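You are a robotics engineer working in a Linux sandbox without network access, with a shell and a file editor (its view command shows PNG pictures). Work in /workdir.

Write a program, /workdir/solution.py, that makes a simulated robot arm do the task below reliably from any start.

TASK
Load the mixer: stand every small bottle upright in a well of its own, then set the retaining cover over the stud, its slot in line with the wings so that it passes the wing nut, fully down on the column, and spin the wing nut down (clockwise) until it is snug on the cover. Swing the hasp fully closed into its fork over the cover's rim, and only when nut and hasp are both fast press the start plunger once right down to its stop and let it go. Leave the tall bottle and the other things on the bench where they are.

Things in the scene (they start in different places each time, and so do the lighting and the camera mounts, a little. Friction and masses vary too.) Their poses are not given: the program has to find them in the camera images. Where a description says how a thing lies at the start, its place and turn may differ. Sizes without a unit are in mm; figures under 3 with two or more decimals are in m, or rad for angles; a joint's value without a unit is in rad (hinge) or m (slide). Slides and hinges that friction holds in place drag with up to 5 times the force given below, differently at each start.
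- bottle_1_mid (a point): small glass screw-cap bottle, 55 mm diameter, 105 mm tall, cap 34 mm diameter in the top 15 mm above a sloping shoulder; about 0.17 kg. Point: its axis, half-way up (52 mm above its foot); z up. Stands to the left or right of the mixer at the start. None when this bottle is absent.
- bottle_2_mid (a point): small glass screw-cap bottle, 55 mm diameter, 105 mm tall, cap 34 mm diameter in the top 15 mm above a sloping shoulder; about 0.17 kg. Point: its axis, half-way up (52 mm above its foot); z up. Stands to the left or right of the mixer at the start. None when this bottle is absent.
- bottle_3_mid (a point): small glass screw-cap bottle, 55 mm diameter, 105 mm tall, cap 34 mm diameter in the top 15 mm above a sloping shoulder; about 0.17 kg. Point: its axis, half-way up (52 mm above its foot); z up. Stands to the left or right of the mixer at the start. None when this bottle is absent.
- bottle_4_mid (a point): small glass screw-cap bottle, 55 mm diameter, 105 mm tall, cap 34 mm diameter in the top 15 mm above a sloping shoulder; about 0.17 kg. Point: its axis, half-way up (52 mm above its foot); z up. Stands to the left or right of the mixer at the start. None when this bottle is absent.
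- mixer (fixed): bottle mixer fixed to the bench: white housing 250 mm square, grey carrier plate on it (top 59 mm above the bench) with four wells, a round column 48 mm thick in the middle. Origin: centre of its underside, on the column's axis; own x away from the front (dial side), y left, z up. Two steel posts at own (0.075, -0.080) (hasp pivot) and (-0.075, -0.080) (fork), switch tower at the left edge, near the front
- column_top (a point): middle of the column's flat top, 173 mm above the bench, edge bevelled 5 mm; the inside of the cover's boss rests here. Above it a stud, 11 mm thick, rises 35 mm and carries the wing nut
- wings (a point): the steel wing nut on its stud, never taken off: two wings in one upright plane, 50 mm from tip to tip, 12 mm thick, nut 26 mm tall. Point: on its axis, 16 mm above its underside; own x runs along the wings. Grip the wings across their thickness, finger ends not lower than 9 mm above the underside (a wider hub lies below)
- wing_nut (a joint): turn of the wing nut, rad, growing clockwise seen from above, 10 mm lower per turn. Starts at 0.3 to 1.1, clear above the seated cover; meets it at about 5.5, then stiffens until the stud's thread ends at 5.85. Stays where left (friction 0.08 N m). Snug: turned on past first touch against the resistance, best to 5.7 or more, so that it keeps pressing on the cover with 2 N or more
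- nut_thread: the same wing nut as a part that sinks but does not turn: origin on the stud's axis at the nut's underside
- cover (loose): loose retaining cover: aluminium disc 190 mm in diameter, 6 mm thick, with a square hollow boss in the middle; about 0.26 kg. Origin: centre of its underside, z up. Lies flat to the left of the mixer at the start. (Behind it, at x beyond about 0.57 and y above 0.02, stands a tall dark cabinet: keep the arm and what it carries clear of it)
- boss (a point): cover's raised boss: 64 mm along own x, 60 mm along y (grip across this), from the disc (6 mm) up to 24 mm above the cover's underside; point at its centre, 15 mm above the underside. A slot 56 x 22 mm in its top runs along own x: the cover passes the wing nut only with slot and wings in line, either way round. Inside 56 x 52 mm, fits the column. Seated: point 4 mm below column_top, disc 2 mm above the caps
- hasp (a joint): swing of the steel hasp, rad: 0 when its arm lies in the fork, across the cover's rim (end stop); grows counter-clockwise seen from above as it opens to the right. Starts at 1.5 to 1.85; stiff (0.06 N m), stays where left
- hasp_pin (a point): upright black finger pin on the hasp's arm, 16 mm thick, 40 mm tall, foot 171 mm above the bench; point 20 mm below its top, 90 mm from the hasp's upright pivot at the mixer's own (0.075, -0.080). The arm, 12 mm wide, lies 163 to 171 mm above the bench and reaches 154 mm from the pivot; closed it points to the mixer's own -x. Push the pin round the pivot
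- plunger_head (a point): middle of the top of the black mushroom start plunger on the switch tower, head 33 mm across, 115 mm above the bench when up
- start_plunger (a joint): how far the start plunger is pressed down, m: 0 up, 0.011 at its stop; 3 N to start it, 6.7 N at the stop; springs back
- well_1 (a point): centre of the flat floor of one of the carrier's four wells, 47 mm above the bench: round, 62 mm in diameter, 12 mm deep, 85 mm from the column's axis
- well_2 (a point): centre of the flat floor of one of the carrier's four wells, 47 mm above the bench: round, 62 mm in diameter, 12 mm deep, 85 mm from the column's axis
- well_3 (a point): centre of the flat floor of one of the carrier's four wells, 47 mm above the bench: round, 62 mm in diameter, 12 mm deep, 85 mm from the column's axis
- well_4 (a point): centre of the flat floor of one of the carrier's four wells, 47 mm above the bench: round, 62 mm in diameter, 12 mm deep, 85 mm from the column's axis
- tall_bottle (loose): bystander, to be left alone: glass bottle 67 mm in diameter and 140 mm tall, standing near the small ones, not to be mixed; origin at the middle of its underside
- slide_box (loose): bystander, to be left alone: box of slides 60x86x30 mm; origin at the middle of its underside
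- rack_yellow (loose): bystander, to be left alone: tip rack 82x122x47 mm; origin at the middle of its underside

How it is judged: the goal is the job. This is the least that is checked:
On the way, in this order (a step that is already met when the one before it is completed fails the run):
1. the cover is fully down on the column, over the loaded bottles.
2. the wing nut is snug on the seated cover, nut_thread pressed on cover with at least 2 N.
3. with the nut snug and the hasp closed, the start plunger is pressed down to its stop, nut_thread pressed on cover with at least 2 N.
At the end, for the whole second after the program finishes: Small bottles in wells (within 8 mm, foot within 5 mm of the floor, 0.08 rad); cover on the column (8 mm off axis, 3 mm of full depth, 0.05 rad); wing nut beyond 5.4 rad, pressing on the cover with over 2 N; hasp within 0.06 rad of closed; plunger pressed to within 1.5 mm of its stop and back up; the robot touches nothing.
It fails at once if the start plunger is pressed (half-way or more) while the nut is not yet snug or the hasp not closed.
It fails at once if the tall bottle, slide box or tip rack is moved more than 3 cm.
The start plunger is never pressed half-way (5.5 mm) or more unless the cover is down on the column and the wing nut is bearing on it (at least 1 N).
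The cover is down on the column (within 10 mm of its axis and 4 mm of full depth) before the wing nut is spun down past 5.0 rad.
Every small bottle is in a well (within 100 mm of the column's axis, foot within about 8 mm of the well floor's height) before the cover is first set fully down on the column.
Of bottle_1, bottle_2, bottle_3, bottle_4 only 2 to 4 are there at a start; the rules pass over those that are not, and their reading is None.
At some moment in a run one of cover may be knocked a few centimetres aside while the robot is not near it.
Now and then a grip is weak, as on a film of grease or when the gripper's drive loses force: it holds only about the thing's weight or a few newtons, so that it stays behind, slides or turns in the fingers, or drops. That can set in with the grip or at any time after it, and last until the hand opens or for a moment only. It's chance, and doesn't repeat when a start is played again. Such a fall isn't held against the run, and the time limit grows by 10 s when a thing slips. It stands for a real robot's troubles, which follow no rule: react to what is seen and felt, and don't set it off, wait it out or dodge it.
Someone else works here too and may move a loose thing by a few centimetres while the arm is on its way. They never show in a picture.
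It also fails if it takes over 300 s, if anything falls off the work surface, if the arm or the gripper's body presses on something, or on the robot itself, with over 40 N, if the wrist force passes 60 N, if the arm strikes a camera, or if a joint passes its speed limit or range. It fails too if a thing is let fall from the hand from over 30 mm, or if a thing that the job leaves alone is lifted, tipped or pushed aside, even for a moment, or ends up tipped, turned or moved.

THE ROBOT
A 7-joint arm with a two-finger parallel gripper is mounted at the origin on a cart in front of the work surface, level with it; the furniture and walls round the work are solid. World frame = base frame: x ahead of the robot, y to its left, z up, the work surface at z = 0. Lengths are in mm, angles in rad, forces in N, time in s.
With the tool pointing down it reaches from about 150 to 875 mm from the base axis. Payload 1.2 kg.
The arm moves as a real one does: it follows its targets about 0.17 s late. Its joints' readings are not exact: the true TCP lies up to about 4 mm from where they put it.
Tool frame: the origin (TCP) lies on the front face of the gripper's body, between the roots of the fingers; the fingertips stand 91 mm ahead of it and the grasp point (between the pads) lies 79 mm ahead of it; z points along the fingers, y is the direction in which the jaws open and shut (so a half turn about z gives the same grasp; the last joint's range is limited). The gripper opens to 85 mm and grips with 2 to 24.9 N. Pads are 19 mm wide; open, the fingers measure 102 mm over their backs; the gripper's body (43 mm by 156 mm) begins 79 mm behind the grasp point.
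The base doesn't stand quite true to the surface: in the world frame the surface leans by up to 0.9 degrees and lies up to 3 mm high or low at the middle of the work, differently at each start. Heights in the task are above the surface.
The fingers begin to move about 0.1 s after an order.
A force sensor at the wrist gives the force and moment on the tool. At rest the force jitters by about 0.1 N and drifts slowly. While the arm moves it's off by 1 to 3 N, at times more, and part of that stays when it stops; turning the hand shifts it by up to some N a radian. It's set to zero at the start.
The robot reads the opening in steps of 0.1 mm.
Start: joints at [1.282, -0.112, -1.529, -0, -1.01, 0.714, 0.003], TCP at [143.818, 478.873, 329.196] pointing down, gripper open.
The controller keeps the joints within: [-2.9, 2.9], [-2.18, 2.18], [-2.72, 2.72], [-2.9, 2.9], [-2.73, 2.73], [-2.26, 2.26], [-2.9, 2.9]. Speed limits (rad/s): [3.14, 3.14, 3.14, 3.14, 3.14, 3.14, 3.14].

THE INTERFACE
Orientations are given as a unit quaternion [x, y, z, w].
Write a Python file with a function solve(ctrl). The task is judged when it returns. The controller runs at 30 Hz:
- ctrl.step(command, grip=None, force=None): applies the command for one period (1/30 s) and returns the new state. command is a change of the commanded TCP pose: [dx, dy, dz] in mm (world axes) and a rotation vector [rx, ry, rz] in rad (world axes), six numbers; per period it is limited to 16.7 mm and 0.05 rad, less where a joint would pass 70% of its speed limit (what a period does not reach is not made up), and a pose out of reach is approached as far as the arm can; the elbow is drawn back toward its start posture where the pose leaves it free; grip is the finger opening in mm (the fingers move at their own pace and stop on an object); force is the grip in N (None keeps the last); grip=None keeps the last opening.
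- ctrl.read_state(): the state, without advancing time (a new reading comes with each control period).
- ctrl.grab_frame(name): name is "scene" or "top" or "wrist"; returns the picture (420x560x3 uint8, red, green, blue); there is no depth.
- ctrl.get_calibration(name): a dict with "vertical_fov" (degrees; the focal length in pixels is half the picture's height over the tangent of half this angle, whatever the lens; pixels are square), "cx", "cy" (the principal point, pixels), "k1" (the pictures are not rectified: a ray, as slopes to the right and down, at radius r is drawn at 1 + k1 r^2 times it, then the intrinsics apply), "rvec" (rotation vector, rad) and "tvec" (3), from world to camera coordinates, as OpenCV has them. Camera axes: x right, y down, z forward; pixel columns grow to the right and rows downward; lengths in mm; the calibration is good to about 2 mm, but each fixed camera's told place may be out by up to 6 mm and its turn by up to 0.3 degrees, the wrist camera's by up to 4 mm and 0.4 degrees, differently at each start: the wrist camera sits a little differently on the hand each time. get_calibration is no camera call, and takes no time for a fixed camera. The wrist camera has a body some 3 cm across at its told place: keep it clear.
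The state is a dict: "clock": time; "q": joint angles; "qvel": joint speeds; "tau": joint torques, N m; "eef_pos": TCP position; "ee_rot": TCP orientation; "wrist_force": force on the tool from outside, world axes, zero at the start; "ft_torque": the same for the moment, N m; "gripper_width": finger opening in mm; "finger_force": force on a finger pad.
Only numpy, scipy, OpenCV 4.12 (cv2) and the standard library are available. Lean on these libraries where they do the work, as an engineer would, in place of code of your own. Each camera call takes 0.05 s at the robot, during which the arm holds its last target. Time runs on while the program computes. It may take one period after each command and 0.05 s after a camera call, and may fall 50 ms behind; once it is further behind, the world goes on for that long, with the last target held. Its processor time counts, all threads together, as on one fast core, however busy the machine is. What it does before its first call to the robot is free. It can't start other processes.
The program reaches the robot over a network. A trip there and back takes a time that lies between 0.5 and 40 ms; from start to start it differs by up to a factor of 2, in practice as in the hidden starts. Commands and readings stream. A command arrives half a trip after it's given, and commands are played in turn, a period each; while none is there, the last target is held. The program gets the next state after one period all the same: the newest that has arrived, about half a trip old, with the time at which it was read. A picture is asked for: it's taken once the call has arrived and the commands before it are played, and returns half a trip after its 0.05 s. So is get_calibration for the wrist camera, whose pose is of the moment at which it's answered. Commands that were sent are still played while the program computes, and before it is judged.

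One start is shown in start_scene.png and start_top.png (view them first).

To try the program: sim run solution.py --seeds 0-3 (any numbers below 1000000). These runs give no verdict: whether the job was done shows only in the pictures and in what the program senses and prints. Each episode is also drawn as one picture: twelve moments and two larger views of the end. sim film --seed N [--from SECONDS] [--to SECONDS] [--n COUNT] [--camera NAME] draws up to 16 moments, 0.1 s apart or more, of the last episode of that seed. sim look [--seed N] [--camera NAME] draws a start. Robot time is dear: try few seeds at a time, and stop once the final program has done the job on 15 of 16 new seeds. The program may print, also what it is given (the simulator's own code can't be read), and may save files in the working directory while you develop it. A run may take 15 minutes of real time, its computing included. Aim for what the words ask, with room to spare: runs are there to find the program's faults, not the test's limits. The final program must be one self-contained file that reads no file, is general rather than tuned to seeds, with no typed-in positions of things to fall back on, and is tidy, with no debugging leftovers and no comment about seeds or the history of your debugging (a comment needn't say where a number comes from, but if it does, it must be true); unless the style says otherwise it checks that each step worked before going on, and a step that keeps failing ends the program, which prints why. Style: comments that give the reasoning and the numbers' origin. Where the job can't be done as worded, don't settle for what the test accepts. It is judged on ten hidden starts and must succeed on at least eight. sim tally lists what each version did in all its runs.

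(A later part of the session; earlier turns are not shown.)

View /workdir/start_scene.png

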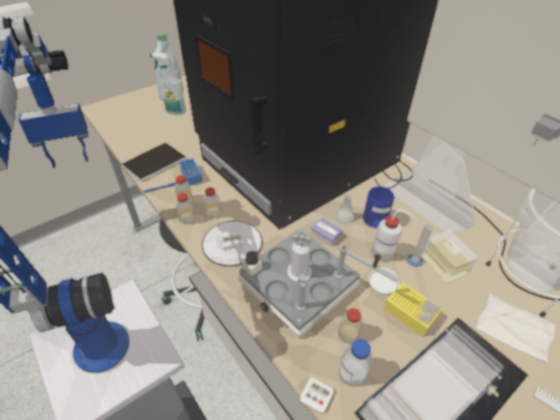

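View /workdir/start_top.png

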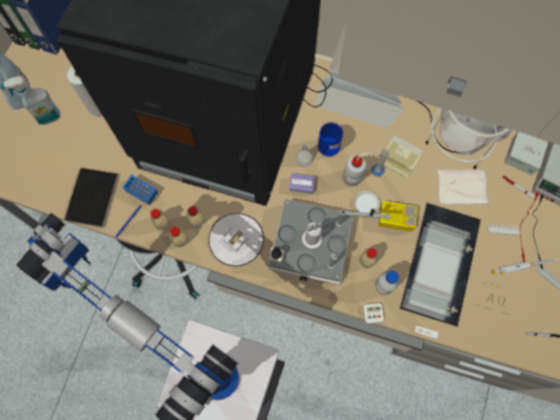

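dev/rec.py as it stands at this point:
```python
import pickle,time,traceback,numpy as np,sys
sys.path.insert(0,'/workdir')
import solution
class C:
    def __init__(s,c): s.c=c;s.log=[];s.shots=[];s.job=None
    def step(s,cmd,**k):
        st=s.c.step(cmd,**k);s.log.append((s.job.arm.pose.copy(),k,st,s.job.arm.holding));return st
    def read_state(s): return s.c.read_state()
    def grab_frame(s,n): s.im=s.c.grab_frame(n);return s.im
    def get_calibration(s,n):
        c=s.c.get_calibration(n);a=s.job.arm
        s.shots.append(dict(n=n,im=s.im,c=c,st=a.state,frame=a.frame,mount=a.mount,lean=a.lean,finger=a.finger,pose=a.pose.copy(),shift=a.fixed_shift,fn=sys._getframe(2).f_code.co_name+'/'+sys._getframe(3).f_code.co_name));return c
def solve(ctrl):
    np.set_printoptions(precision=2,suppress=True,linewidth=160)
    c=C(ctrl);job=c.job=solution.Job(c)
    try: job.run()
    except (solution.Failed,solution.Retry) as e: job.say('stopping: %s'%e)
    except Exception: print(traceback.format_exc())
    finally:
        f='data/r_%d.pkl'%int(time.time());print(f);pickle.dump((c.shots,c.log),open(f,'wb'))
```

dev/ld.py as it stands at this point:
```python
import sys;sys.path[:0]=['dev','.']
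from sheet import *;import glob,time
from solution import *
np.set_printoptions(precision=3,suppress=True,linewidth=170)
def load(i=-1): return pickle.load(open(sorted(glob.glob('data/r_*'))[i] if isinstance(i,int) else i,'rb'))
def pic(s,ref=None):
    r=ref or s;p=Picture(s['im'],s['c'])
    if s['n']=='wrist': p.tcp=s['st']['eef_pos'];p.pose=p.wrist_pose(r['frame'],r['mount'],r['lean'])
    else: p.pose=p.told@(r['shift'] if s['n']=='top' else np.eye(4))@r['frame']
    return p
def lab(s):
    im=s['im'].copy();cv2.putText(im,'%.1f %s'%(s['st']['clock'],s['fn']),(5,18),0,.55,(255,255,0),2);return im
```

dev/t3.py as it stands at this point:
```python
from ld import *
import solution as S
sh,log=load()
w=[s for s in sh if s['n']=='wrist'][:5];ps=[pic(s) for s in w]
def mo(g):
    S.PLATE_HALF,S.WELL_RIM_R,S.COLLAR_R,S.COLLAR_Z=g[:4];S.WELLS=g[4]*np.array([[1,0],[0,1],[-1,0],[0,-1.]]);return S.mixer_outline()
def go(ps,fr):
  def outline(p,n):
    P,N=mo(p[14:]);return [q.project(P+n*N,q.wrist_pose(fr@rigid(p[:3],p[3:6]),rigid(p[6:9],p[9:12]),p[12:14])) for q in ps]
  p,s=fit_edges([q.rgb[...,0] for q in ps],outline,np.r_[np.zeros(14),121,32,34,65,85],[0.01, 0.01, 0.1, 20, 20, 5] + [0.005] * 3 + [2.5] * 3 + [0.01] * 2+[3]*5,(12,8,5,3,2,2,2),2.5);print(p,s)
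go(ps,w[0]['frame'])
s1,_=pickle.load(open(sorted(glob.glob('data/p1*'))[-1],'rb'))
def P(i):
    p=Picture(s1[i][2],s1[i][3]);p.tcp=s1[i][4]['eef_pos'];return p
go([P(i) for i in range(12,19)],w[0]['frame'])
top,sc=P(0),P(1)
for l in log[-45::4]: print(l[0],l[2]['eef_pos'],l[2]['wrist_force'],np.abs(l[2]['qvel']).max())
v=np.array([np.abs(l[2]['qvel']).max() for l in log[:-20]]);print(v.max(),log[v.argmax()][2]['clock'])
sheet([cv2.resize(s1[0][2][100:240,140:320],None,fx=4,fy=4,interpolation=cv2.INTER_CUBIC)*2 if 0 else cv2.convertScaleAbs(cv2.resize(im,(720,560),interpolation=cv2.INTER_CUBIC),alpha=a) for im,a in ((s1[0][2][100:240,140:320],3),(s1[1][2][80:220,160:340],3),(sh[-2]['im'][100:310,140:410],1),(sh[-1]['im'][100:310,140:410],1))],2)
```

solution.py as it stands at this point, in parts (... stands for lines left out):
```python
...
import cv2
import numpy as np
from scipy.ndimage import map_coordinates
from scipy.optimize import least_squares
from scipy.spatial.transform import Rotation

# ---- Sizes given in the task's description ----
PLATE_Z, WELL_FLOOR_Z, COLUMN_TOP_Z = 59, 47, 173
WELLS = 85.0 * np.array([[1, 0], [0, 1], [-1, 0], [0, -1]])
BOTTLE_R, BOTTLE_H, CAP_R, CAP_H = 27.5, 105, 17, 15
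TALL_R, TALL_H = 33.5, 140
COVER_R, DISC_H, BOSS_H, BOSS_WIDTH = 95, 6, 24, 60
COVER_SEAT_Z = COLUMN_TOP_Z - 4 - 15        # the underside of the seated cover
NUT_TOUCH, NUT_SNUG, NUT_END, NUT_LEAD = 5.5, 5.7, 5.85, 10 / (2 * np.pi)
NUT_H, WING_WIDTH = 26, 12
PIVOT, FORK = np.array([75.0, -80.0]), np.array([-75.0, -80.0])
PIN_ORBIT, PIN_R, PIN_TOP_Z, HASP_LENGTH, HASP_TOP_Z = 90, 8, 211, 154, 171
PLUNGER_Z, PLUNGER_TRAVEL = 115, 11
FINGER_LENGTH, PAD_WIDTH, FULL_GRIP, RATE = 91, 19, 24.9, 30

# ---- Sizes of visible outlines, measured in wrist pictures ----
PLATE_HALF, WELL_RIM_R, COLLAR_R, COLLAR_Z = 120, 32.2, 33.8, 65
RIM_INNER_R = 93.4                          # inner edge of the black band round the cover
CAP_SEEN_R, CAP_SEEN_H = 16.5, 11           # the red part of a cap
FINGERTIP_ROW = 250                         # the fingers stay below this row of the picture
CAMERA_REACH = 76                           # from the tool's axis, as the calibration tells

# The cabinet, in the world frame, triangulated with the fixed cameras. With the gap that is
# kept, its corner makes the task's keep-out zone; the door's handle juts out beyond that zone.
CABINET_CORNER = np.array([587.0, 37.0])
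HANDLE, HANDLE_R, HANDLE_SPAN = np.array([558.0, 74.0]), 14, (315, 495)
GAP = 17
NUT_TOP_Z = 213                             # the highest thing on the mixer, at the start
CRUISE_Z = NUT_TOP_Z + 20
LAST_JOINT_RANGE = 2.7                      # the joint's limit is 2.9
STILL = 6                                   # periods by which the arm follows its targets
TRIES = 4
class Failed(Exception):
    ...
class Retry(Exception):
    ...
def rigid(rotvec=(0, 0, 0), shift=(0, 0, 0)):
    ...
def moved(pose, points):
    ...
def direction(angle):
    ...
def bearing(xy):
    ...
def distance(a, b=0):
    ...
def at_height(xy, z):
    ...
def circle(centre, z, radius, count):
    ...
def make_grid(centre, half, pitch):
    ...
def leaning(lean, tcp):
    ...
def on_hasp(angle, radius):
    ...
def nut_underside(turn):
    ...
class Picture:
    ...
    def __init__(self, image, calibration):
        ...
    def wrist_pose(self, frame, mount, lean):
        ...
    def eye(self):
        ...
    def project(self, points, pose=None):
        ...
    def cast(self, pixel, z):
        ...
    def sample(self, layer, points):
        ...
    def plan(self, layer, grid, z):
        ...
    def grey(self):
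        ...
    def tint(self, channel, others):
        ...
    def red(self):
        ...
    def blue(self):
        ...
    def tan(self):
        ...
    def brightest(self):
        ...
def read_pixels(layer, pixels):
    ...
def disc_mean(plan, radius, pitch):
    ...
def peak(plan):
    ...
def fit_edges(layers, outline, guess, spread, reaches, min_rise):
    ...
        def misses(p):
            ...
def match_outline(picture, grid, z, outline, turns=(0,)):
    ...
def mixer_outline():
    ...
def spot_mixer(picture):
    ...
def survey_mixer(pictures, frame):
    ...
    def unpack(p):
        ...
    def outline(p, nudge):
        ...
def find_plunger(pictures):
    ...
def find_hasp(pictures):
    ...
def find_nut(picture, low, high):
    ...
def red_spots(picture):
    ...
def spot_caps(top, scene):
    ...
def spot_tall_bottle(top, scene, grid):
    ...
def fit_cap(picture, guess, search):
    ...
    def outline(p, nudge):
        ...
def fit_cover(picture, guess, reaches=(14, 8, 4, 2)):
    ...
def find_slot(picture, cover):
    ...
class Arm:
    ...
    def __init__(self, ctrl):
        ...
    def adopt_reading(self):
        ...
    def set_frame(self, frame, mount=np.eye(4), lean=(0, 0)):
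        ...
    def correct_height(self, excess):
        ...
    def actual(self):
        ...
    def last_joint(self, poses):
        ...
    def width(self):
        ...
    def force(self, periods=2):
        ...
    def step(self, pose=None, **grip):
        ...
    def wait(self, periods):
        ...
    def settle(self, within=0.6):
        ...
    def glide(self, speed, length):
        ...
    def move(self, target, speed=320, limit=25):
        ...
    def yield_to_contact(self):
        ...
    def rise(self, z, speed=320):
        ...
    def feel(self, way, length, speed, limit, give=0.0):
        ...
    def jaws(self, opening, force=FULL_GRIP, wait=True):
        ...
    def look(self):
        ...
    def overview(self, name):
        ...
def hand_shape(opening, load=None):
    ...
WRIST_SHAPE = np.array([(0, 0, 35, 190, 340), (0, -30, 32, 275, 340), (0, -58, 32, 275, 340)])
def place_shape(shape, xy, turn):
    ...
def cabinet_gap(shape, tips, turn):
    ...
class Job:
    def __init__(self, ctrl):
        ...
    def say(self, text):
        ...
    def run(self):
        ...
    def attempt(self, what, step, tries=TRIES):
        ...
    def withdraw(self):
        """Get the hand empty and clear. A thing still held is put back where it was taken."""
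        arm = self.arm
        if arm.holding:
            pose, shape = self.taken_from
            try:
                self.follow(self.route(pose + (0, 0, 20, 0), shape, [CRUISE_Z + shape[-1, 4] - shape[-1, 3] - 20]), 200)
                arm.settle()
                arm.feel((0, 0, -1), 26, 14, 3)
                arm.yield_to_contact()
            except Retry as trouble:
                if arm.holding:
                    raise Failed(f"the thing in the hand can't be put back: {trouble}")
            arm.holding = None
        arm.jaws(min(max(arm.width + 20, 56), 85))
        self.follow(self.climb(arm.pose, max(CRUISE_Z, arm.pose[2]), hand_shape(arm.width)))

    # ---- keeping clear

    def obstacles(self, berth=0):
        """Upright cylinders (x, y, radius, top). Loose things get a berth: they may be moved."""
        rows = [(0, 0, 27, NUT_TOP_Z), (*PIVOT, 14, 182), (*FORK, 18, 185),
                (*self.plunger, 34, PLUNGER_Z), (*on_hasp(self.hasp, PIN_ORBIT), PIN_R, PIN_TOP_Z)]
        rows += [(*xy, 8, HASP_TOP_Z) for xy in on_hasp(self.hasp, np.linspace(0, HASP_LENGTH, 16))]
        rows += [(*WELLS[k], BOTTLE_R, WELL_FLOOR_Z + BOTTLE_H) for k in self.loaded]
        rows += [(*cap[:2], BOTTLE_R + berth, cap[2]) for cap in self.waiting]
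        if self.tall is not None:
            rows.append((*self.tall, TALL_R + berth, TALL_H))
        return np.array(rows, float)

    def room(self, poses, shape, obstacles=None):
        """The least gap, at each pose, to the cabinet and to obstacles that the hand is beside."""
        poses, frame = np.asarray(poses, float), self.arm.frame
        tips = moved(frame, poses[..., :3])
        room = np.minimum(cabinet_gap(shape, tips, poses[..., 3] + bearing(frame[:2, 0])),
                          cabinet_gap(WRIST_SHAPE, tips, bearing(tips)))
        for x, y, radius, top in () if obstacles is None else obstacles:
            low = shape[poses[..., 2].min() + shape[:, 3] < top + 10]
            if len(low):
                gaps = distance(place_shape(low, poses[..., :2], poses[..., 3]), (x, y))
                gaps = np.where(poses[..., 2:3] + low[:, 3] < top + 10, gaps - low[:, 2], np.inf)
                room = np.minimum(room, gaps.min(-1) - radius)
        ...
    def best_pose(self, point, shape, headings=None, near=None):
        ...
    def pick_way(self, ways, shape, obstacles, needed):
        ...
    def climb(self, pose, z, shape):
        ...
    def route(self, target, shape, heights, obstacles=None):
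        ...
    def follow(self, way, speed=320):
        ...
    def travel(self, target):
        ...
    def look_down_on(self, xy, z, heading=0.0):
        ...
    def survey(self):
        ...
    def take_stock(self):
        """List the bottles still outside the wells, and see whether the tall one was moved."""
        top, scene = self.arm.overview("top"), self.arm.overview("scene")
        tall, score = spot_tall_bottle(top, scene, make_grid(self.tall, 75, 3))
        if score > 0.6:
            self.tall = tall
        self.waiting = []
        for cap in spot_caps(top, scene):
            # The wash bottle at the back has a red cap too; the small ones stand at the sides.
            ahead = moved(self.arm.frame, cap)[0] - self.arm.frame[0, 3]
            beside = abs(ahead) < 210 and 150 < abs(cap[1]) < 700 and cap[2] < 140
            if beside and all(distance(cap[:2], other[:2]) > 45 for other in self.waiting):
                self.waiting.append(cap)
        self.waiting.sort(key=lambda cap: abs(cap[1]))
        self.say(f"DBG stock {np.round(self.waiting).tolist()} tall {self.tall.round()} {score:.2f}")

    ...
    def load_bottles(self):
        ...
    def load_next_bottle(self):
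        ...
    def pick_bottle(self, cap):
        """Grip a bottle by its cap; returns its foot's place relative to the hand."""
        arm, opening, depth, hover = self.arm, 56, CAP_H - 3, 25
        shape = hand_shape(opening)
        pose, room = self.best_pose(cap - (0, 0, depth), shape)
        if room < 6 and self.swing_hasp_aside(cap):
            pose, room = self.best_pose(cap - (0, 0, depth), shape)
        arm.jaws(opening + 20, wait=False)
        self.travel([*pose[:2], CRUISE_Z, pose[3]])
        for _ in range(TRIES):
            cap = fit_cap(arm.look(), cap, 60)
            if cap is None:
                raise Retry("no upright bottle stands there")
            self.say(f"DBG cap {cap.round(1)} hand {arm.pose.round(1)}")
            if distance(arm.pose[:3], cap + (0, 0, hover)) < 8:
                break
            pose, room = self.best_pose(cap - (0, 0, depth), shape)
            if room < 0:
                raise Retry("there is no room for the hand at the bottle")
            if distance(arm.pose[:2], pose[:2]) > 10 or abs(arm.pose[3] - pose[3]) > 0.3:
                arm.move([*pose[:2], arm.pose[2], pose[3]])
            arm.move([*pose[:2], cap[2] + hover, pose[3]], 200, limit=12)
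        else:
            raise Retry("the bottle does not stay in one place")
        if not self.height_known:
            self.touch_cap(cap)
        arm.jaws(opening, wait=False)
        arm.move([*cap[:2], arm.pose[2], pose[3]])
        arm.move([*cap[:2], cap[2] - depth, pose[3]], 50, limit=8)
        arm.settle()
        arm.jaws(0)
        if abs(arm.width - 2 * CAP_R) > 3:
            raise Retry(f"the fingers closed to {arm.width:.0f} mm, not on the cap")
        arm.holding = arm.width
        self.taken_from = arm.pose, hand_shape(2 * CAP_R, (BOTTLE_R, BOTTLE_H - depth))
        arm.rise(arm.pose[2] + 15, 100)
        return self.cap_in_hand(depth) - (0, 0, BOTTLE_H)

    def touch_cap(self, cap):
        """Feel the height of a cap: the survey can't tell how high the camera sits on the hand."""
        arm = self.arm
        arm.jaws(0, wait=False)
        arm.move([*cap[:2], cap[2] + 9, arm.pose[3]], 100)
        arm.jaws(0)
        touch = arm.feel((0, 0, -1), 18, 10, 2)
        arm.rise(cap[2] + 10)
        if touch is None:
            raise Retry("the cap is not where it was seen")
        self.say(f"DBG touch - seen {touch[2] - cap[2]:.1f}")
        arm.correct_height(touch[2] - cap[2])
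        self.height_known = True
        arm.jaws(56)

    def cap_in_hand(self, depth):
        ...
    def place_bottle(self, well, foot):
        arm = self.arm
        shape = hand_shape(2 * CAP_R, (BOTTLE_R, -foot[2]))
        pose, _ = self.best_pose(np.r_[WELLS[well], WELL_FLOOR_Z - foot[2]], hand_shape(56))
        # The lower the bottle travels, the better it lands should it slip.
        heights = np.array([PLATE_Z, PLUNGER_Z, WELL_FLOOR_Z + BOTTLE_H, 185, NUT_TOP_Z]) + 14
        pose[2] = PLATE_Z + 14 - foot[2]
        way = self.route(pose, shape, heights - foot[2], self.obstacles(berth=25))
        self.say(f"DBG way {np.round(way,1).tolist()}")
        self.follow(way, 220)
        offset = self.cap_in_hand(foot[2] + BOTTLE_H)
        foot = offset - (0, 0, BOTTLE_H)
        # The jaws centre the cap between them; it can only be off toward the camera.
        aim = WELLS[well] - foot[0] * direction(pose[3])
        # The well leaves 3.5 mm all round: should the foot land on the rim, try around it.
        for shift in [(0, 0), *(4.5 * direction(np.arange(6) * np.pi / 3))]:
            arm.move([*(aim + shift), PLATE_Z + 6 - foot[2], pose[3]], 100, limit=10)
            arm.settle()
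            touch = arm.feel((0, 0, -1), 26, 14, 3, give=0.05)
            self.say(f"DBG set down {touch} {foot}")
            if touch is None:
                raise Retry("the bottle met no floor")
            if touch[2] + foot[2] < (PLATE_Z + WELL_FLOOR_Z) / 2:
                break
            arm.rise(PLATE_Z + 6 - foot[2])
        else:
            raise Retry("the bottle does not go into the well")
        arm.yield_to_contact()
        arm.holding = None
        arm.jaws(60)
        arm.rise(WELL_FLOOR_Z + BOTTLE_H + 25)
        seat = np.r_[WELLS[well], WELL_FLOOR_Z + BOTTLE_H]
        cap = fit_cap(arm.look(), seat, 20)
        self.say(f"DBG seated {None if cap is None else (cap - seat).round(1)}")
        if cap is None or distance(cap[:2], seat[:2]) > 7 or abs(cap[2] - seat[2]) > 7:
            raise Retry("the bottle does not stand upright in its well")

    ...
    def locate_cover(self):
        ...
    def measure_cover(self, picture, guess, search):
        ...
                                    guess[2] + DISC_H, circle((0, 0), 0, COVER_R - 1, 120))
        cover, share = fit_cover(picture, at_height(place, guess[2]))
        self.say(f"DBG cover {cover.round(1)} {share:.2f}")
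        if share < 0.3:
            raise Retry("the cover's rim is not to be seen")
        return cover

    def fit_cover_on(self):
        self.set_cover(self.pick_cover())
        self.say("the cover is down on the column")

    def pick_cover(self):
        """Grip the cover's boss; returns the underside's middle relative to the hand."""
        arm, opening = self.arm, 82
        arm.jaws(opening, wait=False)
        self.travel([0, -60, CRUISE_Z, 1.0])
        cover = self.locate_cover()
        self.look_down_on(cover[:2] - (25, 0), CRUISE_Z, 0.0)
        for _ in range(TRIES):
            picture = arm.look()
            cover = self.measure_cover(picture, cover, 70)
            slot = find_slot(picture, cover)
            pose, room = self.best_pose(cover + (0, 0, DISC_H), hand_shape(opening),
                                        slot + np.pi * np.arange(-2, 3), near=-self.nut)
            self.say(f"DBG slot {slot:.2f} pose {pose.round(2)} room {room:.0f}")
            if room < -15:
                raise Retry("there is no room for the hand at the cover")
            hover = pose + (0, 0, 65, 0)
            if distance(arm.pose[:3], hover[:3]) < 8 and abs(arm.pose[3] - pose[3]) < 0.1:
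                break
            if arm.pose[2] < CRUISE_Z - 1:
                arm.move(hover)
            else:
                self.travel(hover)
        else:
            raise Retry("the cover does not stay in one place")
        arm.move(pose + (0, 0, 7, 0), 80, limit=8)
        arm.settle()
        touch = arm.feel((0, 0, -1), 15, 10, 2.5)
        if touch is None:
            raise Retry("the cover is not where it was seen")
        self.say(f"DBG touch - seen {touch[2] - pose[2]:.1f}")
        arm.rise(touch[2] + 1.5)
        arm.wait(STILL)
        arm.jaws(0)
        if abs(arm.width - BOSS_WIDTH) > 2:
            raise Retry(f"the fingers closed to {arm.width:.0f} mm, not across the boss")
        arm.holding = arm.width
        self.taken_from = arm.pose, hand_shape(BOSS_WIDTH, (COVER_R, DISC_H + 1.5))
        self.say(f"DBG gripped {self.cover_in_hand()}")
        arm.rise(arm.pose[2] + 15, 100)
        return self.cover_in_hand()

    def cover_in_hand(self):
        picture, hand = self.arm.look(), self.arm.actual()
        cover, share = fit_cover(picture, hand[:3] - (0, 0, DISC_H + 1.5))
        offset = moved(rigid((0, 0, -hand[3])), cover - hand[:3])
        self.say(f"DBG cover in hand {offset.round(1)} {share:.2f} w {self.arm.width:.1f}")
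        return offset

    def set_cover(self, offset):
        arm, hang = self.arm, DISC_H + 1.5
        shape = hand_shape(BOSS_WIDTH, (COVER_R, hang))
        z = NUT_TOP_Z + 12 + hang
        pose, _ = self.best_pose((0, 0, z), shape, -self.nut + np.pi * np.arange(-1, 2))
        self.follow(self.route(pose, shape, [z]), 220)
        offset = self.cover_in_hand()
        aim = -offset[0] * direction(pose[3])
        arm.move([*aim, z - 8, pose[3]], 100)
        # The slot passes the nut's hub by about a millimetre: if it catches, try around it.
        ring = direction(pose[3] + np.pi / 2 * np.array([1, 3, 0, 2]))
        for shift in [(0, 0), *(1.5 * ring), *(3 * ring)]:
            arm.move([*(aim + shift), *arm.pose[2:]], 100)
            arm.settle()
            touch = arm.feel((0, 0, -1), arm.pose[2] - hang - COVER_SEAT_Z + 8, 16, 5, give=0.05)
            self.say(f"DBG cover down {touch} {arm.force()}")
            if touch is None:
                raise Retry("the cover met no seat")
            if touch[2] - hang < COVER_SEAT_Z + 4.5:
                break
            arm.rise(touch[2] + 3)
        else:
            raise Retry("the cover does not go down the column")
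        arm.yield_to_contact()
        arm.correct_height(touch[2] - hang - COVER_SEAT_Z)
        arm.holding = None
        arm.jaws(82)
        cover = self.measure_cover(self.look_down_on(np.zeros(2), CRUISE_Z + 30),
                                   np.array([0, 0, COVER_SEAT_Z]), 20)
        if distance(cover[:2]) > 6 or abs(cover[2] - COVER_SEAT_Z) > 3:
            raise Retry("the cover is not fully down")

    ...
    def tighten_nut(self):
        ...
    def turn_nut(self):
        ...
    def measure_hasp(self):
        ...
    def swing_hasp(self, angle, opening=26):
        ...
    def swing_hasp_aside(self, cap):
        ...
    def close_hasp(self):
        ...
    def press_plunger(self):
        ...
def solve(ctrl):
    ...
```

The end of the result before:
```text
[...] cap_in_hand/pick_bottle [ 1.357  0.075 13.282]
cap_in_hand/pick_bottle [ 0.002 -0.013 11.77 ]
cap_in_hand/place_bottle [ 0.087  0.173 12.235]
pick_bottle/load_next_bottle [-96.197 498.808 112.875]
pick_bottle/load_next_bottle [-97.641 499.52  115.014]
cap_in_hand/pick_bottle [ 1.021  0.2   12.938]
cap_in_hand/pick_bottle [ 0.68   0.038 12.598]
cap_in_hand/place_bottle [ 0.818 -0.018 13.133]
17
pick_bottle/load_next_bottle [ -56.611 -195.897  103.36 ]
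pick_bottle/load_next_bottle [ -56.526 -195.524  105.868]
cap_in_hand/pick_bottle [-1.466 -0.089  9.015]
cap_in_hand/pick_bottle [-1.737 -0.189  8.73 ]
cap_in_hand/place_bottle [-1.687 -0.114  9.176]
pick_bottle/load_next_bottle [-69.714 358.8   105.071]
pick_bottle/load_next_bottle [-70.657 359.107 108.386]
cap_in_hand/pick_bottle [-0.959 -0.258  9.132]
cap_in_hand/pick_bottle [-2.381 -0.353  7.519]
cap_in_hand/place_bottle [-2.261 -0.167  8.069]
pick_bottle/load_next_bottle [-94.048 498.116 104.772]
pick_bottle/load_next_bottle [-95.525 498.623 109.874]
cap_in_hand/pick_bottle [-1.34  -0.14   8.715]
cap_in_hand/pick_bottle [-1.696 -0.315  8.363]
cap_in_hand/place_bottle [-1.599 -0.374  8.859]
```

```bash
cd /workdir; sed -i 's/CAP_SEEN_R, CAP_SEEN_H = 16.5, 11 /CAP_SEEN_R, CAP_SEEN_H = 16.75, 11/' solution.py; sed -i 's/precision=2/precision=3/' dev/rec.py; sim run dev/rec.py --seeds 0
```

```text
seed 0: ran (117.61 s, 1.16 s of it while the program computed)
  peaks (forces smoothed over 0.04 s; joint_speed as a share of its limit): {'wrist_N': 6.96, 'joint_speed': 0.55}; upsets: ['cover knocked at 51.6 s']
  printed:
       0.0 s  tall [ -21 -288] 1.57
      16.8 s  mixer at [ 525.4 -148.4    4.3], hasp at 1.83, nut at 0.95
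      16.8 s  DBG share 0.64 rough [ 526. -147.] rot [ 0.007 -0.005 -0.115] lean [0.007 0.002] mount [ 2.6  2.8 -0.4] plunger [-83 101] nutscore 0.73
      16.8 s  DBG stock [[-55.0, -196.0, 103.0], [-70.0, 355.0, 109.0], [-94.0, 493.0, 111.0], [-194.0, 529.0, 115.0], [230.0, -676.0, 105.0]] tall [ -21 -288] 1.57
      20.3 s  DBG cap [ -55.8 -196.2  102.7] hand [ -54.9 -196.   233.    -0.4]
      21.7 s  DBG cap [ -55.3 -196.3  104.4] hand [ -55.8 -196.2  127.7   -0.4]
      24.4 s  DBG touch - seen 0.1
      28.2 s  DBG in hand [-0.4 -0.2 10.9] w 32.7
      28.2 s  DBG way [[-55.3, -196.3, 260.1, -0.4], [-180.0, -80.0, 260.1, -0.5], [-85.0, 0.0, 260.1, -0.6], [-85.0, 0.0, 167.1, -0.6]]
      33.0 s  DBG in hand [-1.  -0.4 10.7] w 32.7
      35.6 s  DBG set down [-84.287  -0.593 139.77   -0.6  ] [ -0.972  -0.379 -94.264]
      37.5 s  DBG seated [ 0.8 -0.8 -0. ]
      37.5 s  bottle 1 stands in its well
      37.5 s  DBG stock [[-70.0, 355.0, 109.0], [-94.0, 493.0, 111.0], [-194.0, 529.0, 115.0], [230.0, -676.0, 105.0]] tall [ -21 -288] 1.57
      42.9 s  DBG cap [-70.4 358.5 102. ] hand [-70.3 355.3 233.    2.6]
      44.3 s  DBG cap [-71.8 359.1 105.1] hand [-70.4 358.5 127.    2.6]
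      48.0 s  DBG in hand [-1.7 -0.3  7.6] w 32.2
      48.0 s  DBG way [[-71.8, 359.1, 324.4, 2.6], [-100.0, 200.0, 324.4, 2.5], [0.0, -85.0, 324.4, 2.3], [0.0, -85.0, 170.4, 2.3]]
      54.4 s  DBG in hand [-1.9 -0.3  7.2] w 32.2
      57.0 s  DBG set down [ -1.174 -83.48  142.54    2.3  ] [ -1.941  -0.294 -97.771]
      58.9 s  DBG seated [ 0.5  1.6 -1. ]
      58.9 s  bottle 2 stands in its well
      58.9 s  DBG stock [[-94.0, 493.0, 111.0], [-194.0, 529.0, 115.0], [231.0, -676.0, 105.0]] tall [ -21 -288] 1.58
      63.0 s  DBG cap [-94.7 497.7 101.4] hand [-94.4 492.5 233.    2.4]
      64.4 s  DBG cap [-96.2 498.7 105.5] hand [-94.7 497.7 126.4   2.4]
      68.1 s  DBG in hand [-1.6 -0.4  9.6] w 32.1
      68.1 s  DBG way [[-96.2, 498.7, 322.4, 2.4], [-100.0, 160.0, 322.4, 2.5], [85.0, 0.0, 322.4, 2.5], [85.0, 0.0, 168.4, 2.5]]
      75.0 s  DBG in hand [-1.6 -0.4  9.7] w 32.1
      77.8 s  DBG set down [ 83.929   1.158 139.544   2.495] [ -1.554  -0.436 -95.29 ]
      79.7 s  DBG seated [-0.   1.  -1.4]
      79.7 s  bottle 3 stands in its well
      79.7 s  DBG stock [[-194.0, 529.0, 115.0], [230.0, -676.0, 105.0]] tall [ -21 -288] 1.58
      83.9 s  DBG cap [-194.8  535.8  102.5] hand [-194.1  528.8  233.     2.5]
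      85.2 s  DBG cap [-195.7  536.2  104.8] hand [-194.8  535.8  127.5    2.5]
      88.9 s  DBG in hand [-0.9 -0.3 10.8] w 32.4
      88.9 s  DBG way [[-195.7, 536.2, 223.2, 2.5], [-100.0, 160.0, 223.2, 2.3], [0.0, 85.0, 223.2, 2.2], [0.0, 85.0, 167.2, 2.2]]
      94.4 s  DBG in hand [-0.9 -0.2 11.2] w 32.4
      97.0 s  DBG set down [ -0.584  86.008 138.722   2.198] [ -0.913  -0.205 -93.823]
      99.0 s  DBG seated [-0.3  1.2 -0.2]
      99.0 s  bottle 4 stands in its well
     101.1 s  DBG cover rough [-86 172] 0.61
     103.4 s  DBG cover [-84.4 176.7  -2.6] 0.63
     103.4 s  DBG slot 0.44 pose [-84.38 176.71   3.42   0.44] room -29
     103.4 s  the cover: there is no room for the hand at the cover
     105.2 s  DBG cover rough [-80 175] 0.65
     107.5 s  DBG cover [-84.4 176.8  -2.6] 0.69
     107.5 s  DBG slot 0.44 pose [-84.43 176.79   3.4    0.44] room -29
     107.5 s  the cover: there is no room for the hand at the cover
     109.4 s  DBG cover rough [-80 175] 0.65
     111.6 s  DBG cover [-84.4 176.8  -2.7] 0.69
     111.6 s  DBG slot 0.44 pose [-84.43 176.8    3.33   0.44] room -29
     111.6 s  the cover: there is no room for the hand at the cover
     113.5 s  DBG cover rough [-80 175] 0.65
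     115.8 s  DBG cover [-84.4 176.8  -2.6] 0.69
     115.8 s  DBG slot 0.45 pose [-84.43 176.8    3.38   0.45] room -29
     115.8 s  the cover: there is no room for the hand at the cover
     116.2 s  stopping: the cover failed 4 times; last: there is no room for the hand at the cover
    data/r_1799219812.pkl
seed 0 drawn, picture: /workdir/pics/film_7_0.png
1 run
```

```bash
cd /workdir; cat > dev/t3.py <<'E'
from ld import *
sh,log=load()
sheet([lab(s) for s in sh if s['n']=='wrist' and (43<s['st']['clock']<60 or 62<s['st']['clock']<70 or 102<s['st']['clock']<104)][:9])
for l in log:
    s=l[2]
    if 45.6<s['clock']<48.1 : print('%.2f'%s['clock'],l[0],s['eef_pos'],s['wrist_force'],round(s['gripper_width'],1),round(s['finger_force'],1))
E
python3 dev/t3.py | awk 'NR%2'
```

View /workdir/pics/z.png

```text
45.62 [-71.767 359.135 101.996   2.6  ] [494.121 215.227 209.068] [-2.121 -1.172 -0.135] 55.9 0.0
45.69 [-71.767 359.135  98.927   2.6  ] [494.158 215.258 205.609] [-3.207 -0.701  0.225] 55.9 0.0
45.76 [-71.767 359.135  96.333   2.6  ] [494.195 215.291 202.205] [-2.853 -0.258 -0.033] 55.9 0.0
45.83 [-71.767 359.135  94.503   2.6  ] [494.221 215.28  198.983] [-2.465 -0.841  0.287] 55.9 0.0
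45.89 [-71.767 359.135  93.508   2.6  ] [494.207 215.293 196.155] [-2.358 -1.486 -0.601] 55.9 0.0
45.96 [-71.767 359.135  93.15    2.6  ] [494.213 215.3   193.988] [-2.291 -0.817 -0.691] 55.9 0.0
46.02 [-71.767 359.135  93.096   2.6  ] [494.23 215.32 192.56] [-2.235 -0.972 -0.379] 55.9 0.0
46.09 [-71.767 359.135  93.096   2.6  ] [494.284 215.349 191.802] [-2.55  -1.065  0.019] 55.9 0.0
46.16 [-71.767 359.135  93.096   2.6  ] [494.343 215.377 191.485] [-2.411 -0.813  0.062] 55.9 0.0
46.23 [-71.767 359.135  93.096   2.6  ] [494.383 215.399 191.368] [-2.488 -1.002  0.276] 55.9 0.0
46.29 [-71.767 359.135  93.096   2.6  ] [494.396 215.41  191.332] [-2.418 -0.941  0.018] 55.9 0.0
46.36 [-71.767 359.135  93.096   2.6  ] [494.404 215.402 191.313] [-2.541 -0.868  0.061] 55.9 0.0
46.42 [-71.767 359.135  93.096   2.6  ] [494.394 215.404 191.296] [-2.459 -0.765 -0.028] 55.5 0.0
46.49 [-71.767 359.135  93.096   2.6  ] [494.381 215.399 191.275] [-2.506 -0.78  -0.062] 49.8 0.0
46.56 [-71.767 359.135  93.096   2.6  ] [494.37  215.394 191.259] [-2.419 -1.008  0.084] 41.9 0.0
46.62 [-71.767 359.135  93.096   2.6  ] [494.355 215.379 191.246] [-2.115 -1.132  0.035] 33.4 0.8
46.69 [-71.767 359.135  93.096   2.6  ] [494.362 215.388 191.246] [-2.558 -0.889  0.008] 32.5 24.9
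46.76 [-71.767 359.135  93.096   2.6  ] [494.358 215.386 191.24 ] [-2.626 -0.882  0.172] 32.5 24.9
46.83 [-71.767 359.135  93.197   2.6  ] [494.36  215.387 191.247] [-2.452 -0.997  0.051] 32.8 15.6
46.89 [-71.767 359.135  93.861   2.6  ] [494.357 215.386 191.245] [-2.495 -0.928  0.196] 32.8 14.3
46.96 [-71.767 359.135  95.691   2.6  ] [494.36  215.382 191.244] [-2.524 -0.962  0.151] 32.8 14.2
47.02 [-71.767 359.135  98.781   2.6  ] [494.357 215.38  191.244] [-2.404 -0.941  0.019] 32.8 14.2
47.09 [-71.767 359.135 102.411   2.6  ] [494.341 215.381 191.233] [-2.482 -0.714  0.648] 32.8 14.2
47.16 [-71.767 359.135 105.501   2.6  ] [493.918 215.207 191.521] [-1.718 -0.87  -0.722] 32.8 14.2
47.23 [-71.767 359.135 107.331   2.6  ] [492.696 214.628 193.689] [-1.446 -0.92  -2.728] 32.4 24.9
47.29 [-71.767 359.135 107.995   2.6  ] [492.182 214.446 196.883] [-2.413 -1.02  -1.835] 32.2 24.9
47.36 [-71.767 359.135 108.096   2.6  ] [492.485 214.568 200.085] [-1.965 -0.559 -1.559] 32.2 24.9
47.42 [-71.767 359.135 108.096   2.6  ] [493.568 215.018 202.545] [-1.869 -0.661 -1.219] 32.2 24.9
47.49 [-71.767 359.135 108.096   2.6  ] [494.553 215.496 204.057] [-2.253 -1.164 -1.739] 32.2 24.9
47.56 [-71.767 359.135 108.096   2.6  ] [494.379 215.37  204.932] [-2.203 -0.919 -2.143] 32.2 24.9
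47.62 [-71.767 359.135 108.096   2.6  ] [493.886 215.201 205.299] [-2.655 -0.817 -2.2  ] 32.2 24.9
47.69 [-71.767 359.135 108.096   2.6  ] [493.515 215.011 205.545] [-2.44  -0.809 -1.541] 32.2 24.9
47.76 [-71.767 359.135 108.096   2.6  ] [493.393 214.947 205.727] [-2.723 -0.813 -1.669] 32.2 24.9
47.83 [-71.767 359.135 108.096   2.6  ] [493.546 215.033 205.89 ] [-2.145 -0.733 -1.65 ] 32.2 24.9
47.89 [-71.767 359.135 108.096   2.6  ] [493.627 215.061 206.004] [-2.04  -0.635 -1.595] 32.2 24.9
47.96 [-71.767 359.135 108.096   2.6  ] [493.756 215.125 206.063] [-2.049 -0.515 -1.555] 32.2 24.9
```

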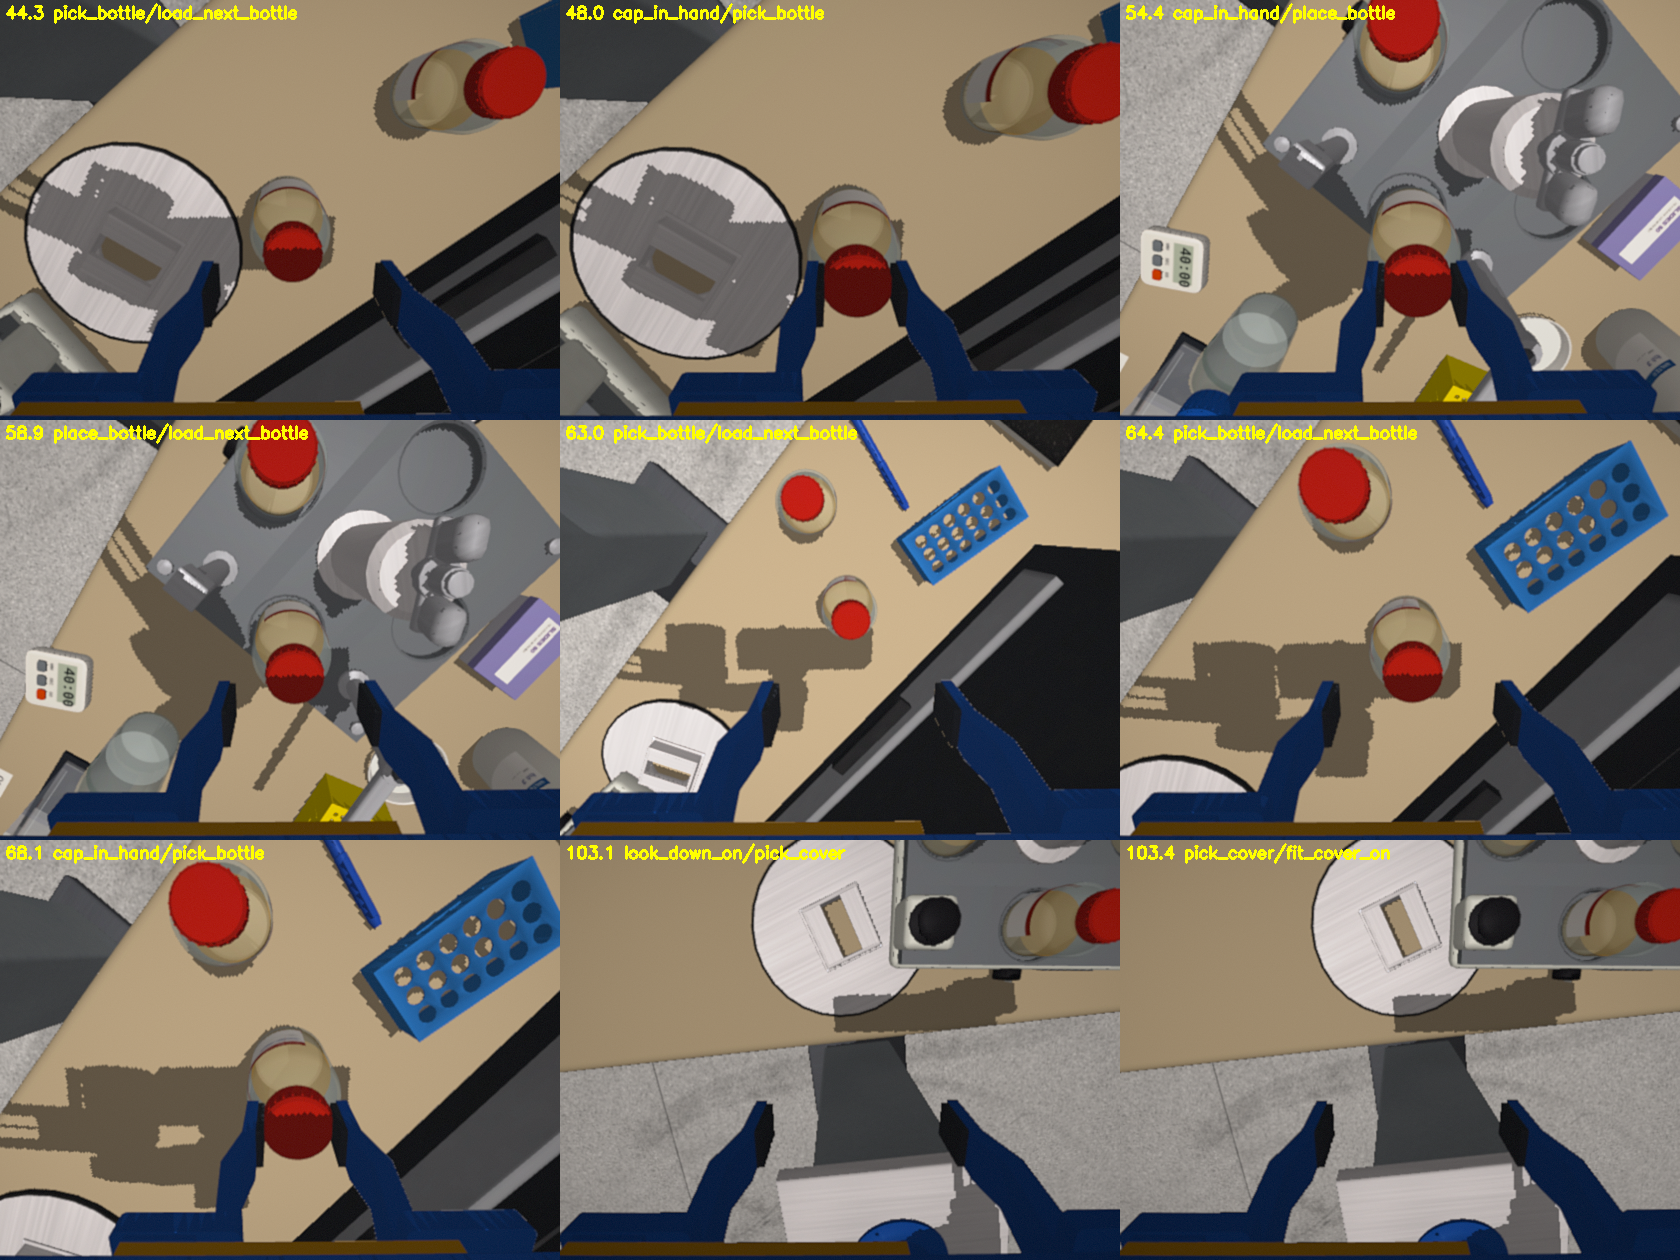

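```bash
cd /workdir; cat > dev/ed.py <<'E'
s=open('/workdir/solution.py').read()
def rep(a,b):
    global s
    assert s.count(a)==1,(s.count(a),a); s=s.replace(a,b)
def between(a,b,new):
    global s
    assert s.count(a)==1,(s.count(a),a)
    i=s.index(a);j=s.index(b,i);s=s[:i]+new+s[j:]
def save(): open('/workdir/solution.py','w').write(s)
E
cd dev; python3 - <<'E'
from ed import *
between('''            ahead = moved(self.arm.frame, cap)[0]''','''            if beside and all(''','''            world = moved(self.arm.frame, cap)
            beside = (abs(world[0] - self.arm.frame[0, 3]) < 210 and abs(cap[1]) > 150
                      and distance(world[:2]) < REACH and cap[2] < 140)
''')
rep('FULL_GRIP, RATE = 91, 19, 24.9, 30','FULL_GRIP, REACH, RATE = 91, 19, 24.9, 875, 30')
between('    def obstacles(','    def room(','''    def obstacles(self, berth=0):
        """Upright cylinders (x, y, radius, top).

        Loose things may have been moved since they were seen, so they get a berth, as far as
        that leaves the hand its room where it is now.
        """
        rows = [(0, 0, 27, NUT_TOP_Z), (*PIVOT, 14, 182), (*FORK, 18, 185),
                (*self.plunger, 30, PLUNGER_Z), (*on_hasp(self.hasp, PIN_ORBIT), PIN_R, PIN_TOP_Z)]
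        rows += [(x, HOUSING_HALF - 15, 15, PLATE_Z) for x in np.linspace(-110, 110, 12)]
        rows += [(*xy, 8, HASP_TOP_Z) for xy in on_hasp(self.hasp, np.linspace(0, HASP_LENGTH, 16))]
        rows += [(*WELLS[k], BOTTLE_R, WELL_FLOOR_Z + BOTTLE_H) for k in self.loaded]
        loose = [(*cap[:2], BOTTLE_R, cap[2]) for cap in self.waiting] + [(*self.tall, TALL_R, TALL_H)]
        for x, y, radius, top in loose:
            spare = distance(self.arm.pose[:2], (x, y)) - radius - BOTTLE_R - GAP
            rows.append((x, y, radius + np.clip(spare, 0, berth), top))
        return np.array(rows, float)

''')
rep("PLATE_Z, WELL_FLOOR_Z, COLUMN_TOP_Z = 59, 47, 173","HOUSING_HALF, PLATE_Z, WELL_FLOOR_Z, COLUMN_TOP_Z = 125, 59, 47, 173")
between('''        arm.holding = arm.width
        self.taken_from = arm.pose, hand_shape(2 * CAP_R''','    def touch_cap','''        self.gripped = self.cap_in_hand(depth) - (0, 0, depth)
        arm.holding = arm.width
        self.taken_from = arm.pose, hand_shape(2 * CAP_R, (BOTTLE_R, BOTTLE_H - depth))
        arm.rise(arm.pose[2] + 15, 100)
        return self.cap_in_hand(depth) - self.gripped - (0, 0, BOTTLE_H)

''')
rep("        foot = offset - (0, 0, BOTTLE_H)","        foot = offset - self.gripped - (0, 0, BOTTLE_H)")
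between('    def fit_cover_on','    def cover_in_hand','''    def fit_cover_on(self):
        across = self.pick_cover()
        self.set_cover(across)
        self.say("the cover is down on the column")

    def pick_cover(self):
        """Grip the cover's boss and lift it; returns the angle from its slot to the heading."""
        arm, opening = self.arm, 84
        shape = hand_shape(opening)
        arm.jaws(opening, wait=False)
        self.travel([0, -60, CRUISE_Z, arm.pose[3] / 2])
        cover = self.locate_cover()
        picture = self.look_down_on(cover[:2] - (25, 0), CRUISE_Z)
        for _ in range(TRIES):
            cover = self.measure_cover(picture, cover, 70)
            slot = find_slot(picture, cover)
            # Across the 60 mm side the jaws centre the slot's tight direction. The other side
            # serves where the switch tower or the cabinet leaves no room for that.
            grips = [(*self.best_pose(cover + (0, 0, DISC_H), shape,
                                      slot + across + np.pi * np.arange(-2, 3)), across)
                     for across in (0, np.pi / 2)]
            pose, room, across = max(grips, key=lambda grip: min(grip[1], 8))
            self.say(f"DBG slot {slot:.2f} grips {grips}")
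            if room < -8:
                raise Retry("there is no room for the hand at the cover")
            hover = pose + (0, 0, 65, 0)
            if distance(arm.pose[:3], hover[:3]) < 8 and abs(arm.pose[3] - pose[3]) < 0.1:
                break
            self.travel(hover)
            picture = arm.look()
        else:
            raise Retry("the cover does not stay in one place")
        arm.move([*pose[:2], *arm.pose[2:]])
        arm.move(pose + (0, 0, 9, 0), 80, limit=8)
        arm.settle()
        touch = arm.feel((0, 0, -1), 18, 10, 2.5)
        if touch is None:
            raise Retry("the cover is not where it was seen")
        self.say(f"DBG touch - seen {touch[2] - pose[2]:.1f}")
        arm.rise(touch[2] + 1.5)
        arm.wait(STILL)
        arm.jaws(0)
        if abs(arm.width - BOSS_WIDTH - 4 * np.sin(across)) > 2.5:
            raise Retry(f"the fingers closed to {arm.width:.0f} mm, not across the boss")
        arm.holding = arm.width
        self.say(f"DBG gripped {self.cover_in_hand()}")
        self.slide_cover_clear()
        self.taken_from = arm.pose, hand_shape(arm.width, (COVER_R, DISC_H + 1.5))
        arm.rise(arm.pose[2] + 15, 100)
        self.cover_in_hand()
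        return across

    def slide_cover_clear(self):
        """The disc fits under the housing: draw it out along the bench before lifting it."""
        arm = self.arm
        shifts = make_grid((0, 0), 100, 5).reshape(-1, 2)
        shifts = shifts[np.argsort(distance(shifts))]
        poses = arm.pose + np.pad(shifts, ((0, 0), (0, 2)))
        room = self.room(poses, hand_shape(arm.width, (COVER_R, DISC_H)), self.obstacles())
        room[poses[:, 1] < HOUSING_HALF] = -np.inf
        best = np.argmax(np.minimum(room, 8))
        self.say(f"DBG slide {shifts[best]} room {room[0]:.0f} {room[best]:.0f}")
        arm.move(poses[best], 60, limit=15)

''')
rep('''    def set_cover(self, offset):''','''    def set_cover(self, across):''')
rep('''-self.nut + np.pi * np.arange(-1, 2))''','''across - self.nut + np.pi * np.arange(-1, 2))''')
rep('''        ring = direction(pose[3] + np.pi / 2''','''        ring = direction(-self.nut + np.pi / 2''')
rep('''[CRUISE_Z + shape[-1, 4] - shape[-1, 3] - 20]''','[CRUISE_Z - shape[-1, 3]]')
save()
E
cd ..; sim run dev/rec.py --seeds 0
```

```text
seed 0: ran (137.03 s, 1.18 s of it while the program computed)
  peaks (forces smoothed over 0.04 s; joint_speed as a share of its limit): {'wrist_N': 13.21, 'joint_speed': 0.58}; upsets: ['cover knocked at 51.6 s']
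  printed:
       0.0 s  tall [ -21 -288] 1.56
      16.8 s  mixer at [ 525.4 -148.4    4.3], hasp at 1.83, nut at 0.95
      16.8 s  DBG share 0.63 rough [ 526. -147.] rot [ 0.007 -0.005 -0.114] lean [0.007 0.002] mount [ 2.8  2.8 -0.3] plunger [-83 101] nutscore 0.72
      16.8 s  DBG stock [[-55.0, -196.0, 103.0], [-70.0, 355.0, 109.0], [-94.0, 492.0, 113.0], [-194.0, 529.0, 115.0]] tall [ -21 -288] 1.57
      20.4 s  DBG cap [ -56.  -196.1  102.2] hand [ -55.3 -196.   233.    -0.4]
      21.8 s  DBG cap [ -55.5 -196.3  104.1] hand [ -56.  -196.1  127.2   -0.4]
      24.5 s  DBG touch - seen 0.3
      27.1 s  DBG in hand [-0.5 -0.2 11.1] w 32.7
      28.4 s  DBG in hand [-0.4 -0.2 11.1] w 32.7
      28.4 s  DBG way [[-55.5, -196.3, 165.9, -0.4], [0.0, -85.0, 165.9, -0.8], [0.0, -85.0, 165.9, -0.8]]
      30.8 s  DBG in hand [-0.7 -0.1 11.2] w 32.7
      33.5 s  DBG set down [  0.087 -85.022 139.082  -0.799] [ -0.215   0.063 -92.913]
      35.4 s  DBG seated [ 0.3 -0.2 -0.3]
      35.4 s  bottle 1 stands in its well
      35.4 s  DBG stock [[-70.0, 355.0, 109.0], [-94.0, 493.0, 111.0], [-194.0, 529.0, 115.0]] tall [ -21 -288] 1.57
      40.9 s  DBG cap [-70.1 358.5 102. ] hand [-70.  355.3 233.    2.6]
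      42.3 s  DBG cap [-71.5 359.1 105.2] hand [-70.1 358.5 127.    2.6]
      44.9 s  DBG in hand [-1.4 -0.2  9.9] w 32.5
      46.1 s  DBG in hand [-1.4 -0.2 10.1] w 32.5
      46.1 s  DBG way [[-71.5, 359.1, 319.8, 2.6], [-100.0, 160.0, 319.8, 2.6], [85.0, 0.0, 319.8, 2.5], [85.0, 0.0, 165.8, 2.5]]
      52.5 s  DBG in hand [-1.3 -0.2  9.9] w 32.5
      55.0 s  DBG set down [ 85.264  -0.188 139.454   2.495] [  0.116   0.04  -92.954]
      56.9 s  DBG seated [ 1.  -0.3 -1.5]
      56.9 s  bottle 2 stands in its well
      56.9 s  DBG stock [[-94.0, 492.0, 113.0], [-194.0, 529.0, 115.0]] tall [ -21 -288] 1.57
      60.9 s  DBG cap [-94.7 498.1 103.1] hand [-94.4 491.9 233.    2.5]
      62.3 s  DBG cap [-95.9 498.6 105.4] hand [-94.7 498.1 128.1   2.5]
      64.9 s  DBG in hand [-1.4 -0.3 10.1] w 32.4
      66.2 s  DBG in hand [-1.5 -0.4 10. ] w 32.4
      66.2 s  DBG way [[-95.9, 498.6, 166.1, 2.5], [-180.0, 80.0, 166.1, 2.5], [-85.0, 0.0, 166.1, 2.5], [-85.0, 0.0, 166.1, 2.5]]
      71.3 s  DBG in hand [-1.7 -0.3 10.2] w 32.4
      73.9 s  DBG set down [-85.243   0.365 140.18    2.499] [ -0.226   0.029 -92.849]
      75.8 s  DBG seated [ 0.7  0.2 -0.3]
      75.8 s  bottle 3 stands in its well
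      75.8 s  DBG stock [[-194.0, 529.0, 115.0]] tall [ -21 -288] 1.57
      79.3 s  DBG cap [-194.2  535.9  102.2] hand [-193.7  529.   233.     2.5]
      80.7 s  DBG cap [-195.6  536.5  105.7] hand [-194.2  535.9  127.2    2.5]
      83.4 s  DBG in hand [-1.1 -0.1 10.2] w 32.2
      84.1 s  a bottle: it slipped out of the fingers
      85.7 s  DBG stock [[-194.0, 529.0, 113.0]] tall [ -21 -288] 1.57
      86.8 s  DBG cap [-195.1  534.8  103.3] hand [-194.5  529.4  233.     2.5]
      88.2 s  DBG cap [-196.3  535.4  106. ] hand [-195.1  534.8  128.3    2.5]
      90.8 s  DBG in hand [-1.4 -0.3  9.9] w 32.1
      92.1 s  DBG in hand [-1.5 -0.4  9.7] w 32.1
      92.1 s  DBG way [[-196.3, 535.4, 222.1, 2.5], [-100.0, 160.0, 222.1, 2.3], [0.0, 85.0, 222.1, 2.2], [0.0, 85.0, 166.1, 2.2]]
      97.6 s  DBG in hand [-1.  -0.2 10.7] w 32.1
     100.0 s  DBG set down [  0.238  84.683 139.829   2.198] [  0.446   0.08  -92.136]
     101.9 s  DBG seated [ 0.7 -0.4  0.1]
     101.9 s  bottle 4 stands in its well
     103.9 s  DBG cover rough [-86 172] 0.61
     106.0 s  DBG cover [-84.2 176.7  -2.6] 0.63
     106.0 s  DBG slot 0.44 grips [(array([-84.189, 176.702,   3.446,   0.442]), np.float64(-25.17747441691384), 0), (array([-84.189, 176.702,   3.446,   2.012]), np.float64(10.959911131369054), 1.5707963267948966)]
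     110.3 s  DBG cover [-84.  176.1  -1.3] 0.72
     110.3 s  DBG slot 0.45 grips [(array([-83.951, 176.053,   4.734,   0.454]), np.float64(-24.744423754187643), 0), (array([-83.951, 176.053,   4.734,   2.025]), np.float64(9.902654586206154), 1.5707963267948966)]
     113.3 s  DBG touch - seen 0.6
     114.6 s  DBG cover in hand [-0.2 -0.1 -6.1] 0.71 w 63.9
     114.6 s  DBG gripped [-0.204 -0.094 -6.051]
     114.6 s  DBG slide [ 0 60] room -50 10
     117.1 s  DBG cover in hand [-0.2 -0.2 -6.1] 0.71 w 63.9
     122.1 s  DBG cover in hand [-0.3 -0.3 -6.1] 0.73 w 63.9
     127.7 s  DBG cover down [  0.274   0.31  158.904   0.615] [ 0.28  -0.051  3.848]
     131.1 s  DBG cover [ -2.3   3.1 152.6] 0.81
     131.1 s  the cover is down on the column
     135.7 s  DBG stroke from 0.95 by 3.64 w 11.4
    Traceback (most recent call last):
      File "/workdir/dev/rec.py", line 16, in solve
        try: job.run()
             ~~~~~~~^^
      File "/workdir/solution.py", line 619, in run
        self.attempt("the wing nut", self.tighten_nut)
        ~~~~~~~~~~~~^^^^^^^^^^^^^^^^^^^^^^^^^^^^^^^^^^
      File "/workdir/solution.py", line 626, in attempt
        return step()
      File "/workdir/solution.py", line 1068, in tighten_nut
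        if self.turn_nut():
           ~~~~~~~~~~~~~^^
      File "/workdir/solution.py", line 1095, in turn_nut
        for share in self.glide(0.6 if last else 1.0, stroke):
                     ^^^^^^^^^^
    AttributeError: 'Job' object has no attribute 'glide'
    
    data/r_1799220064.pkl
seed 0 drawn, picture: /workdir/pics/film_8_0.png
1 run
```

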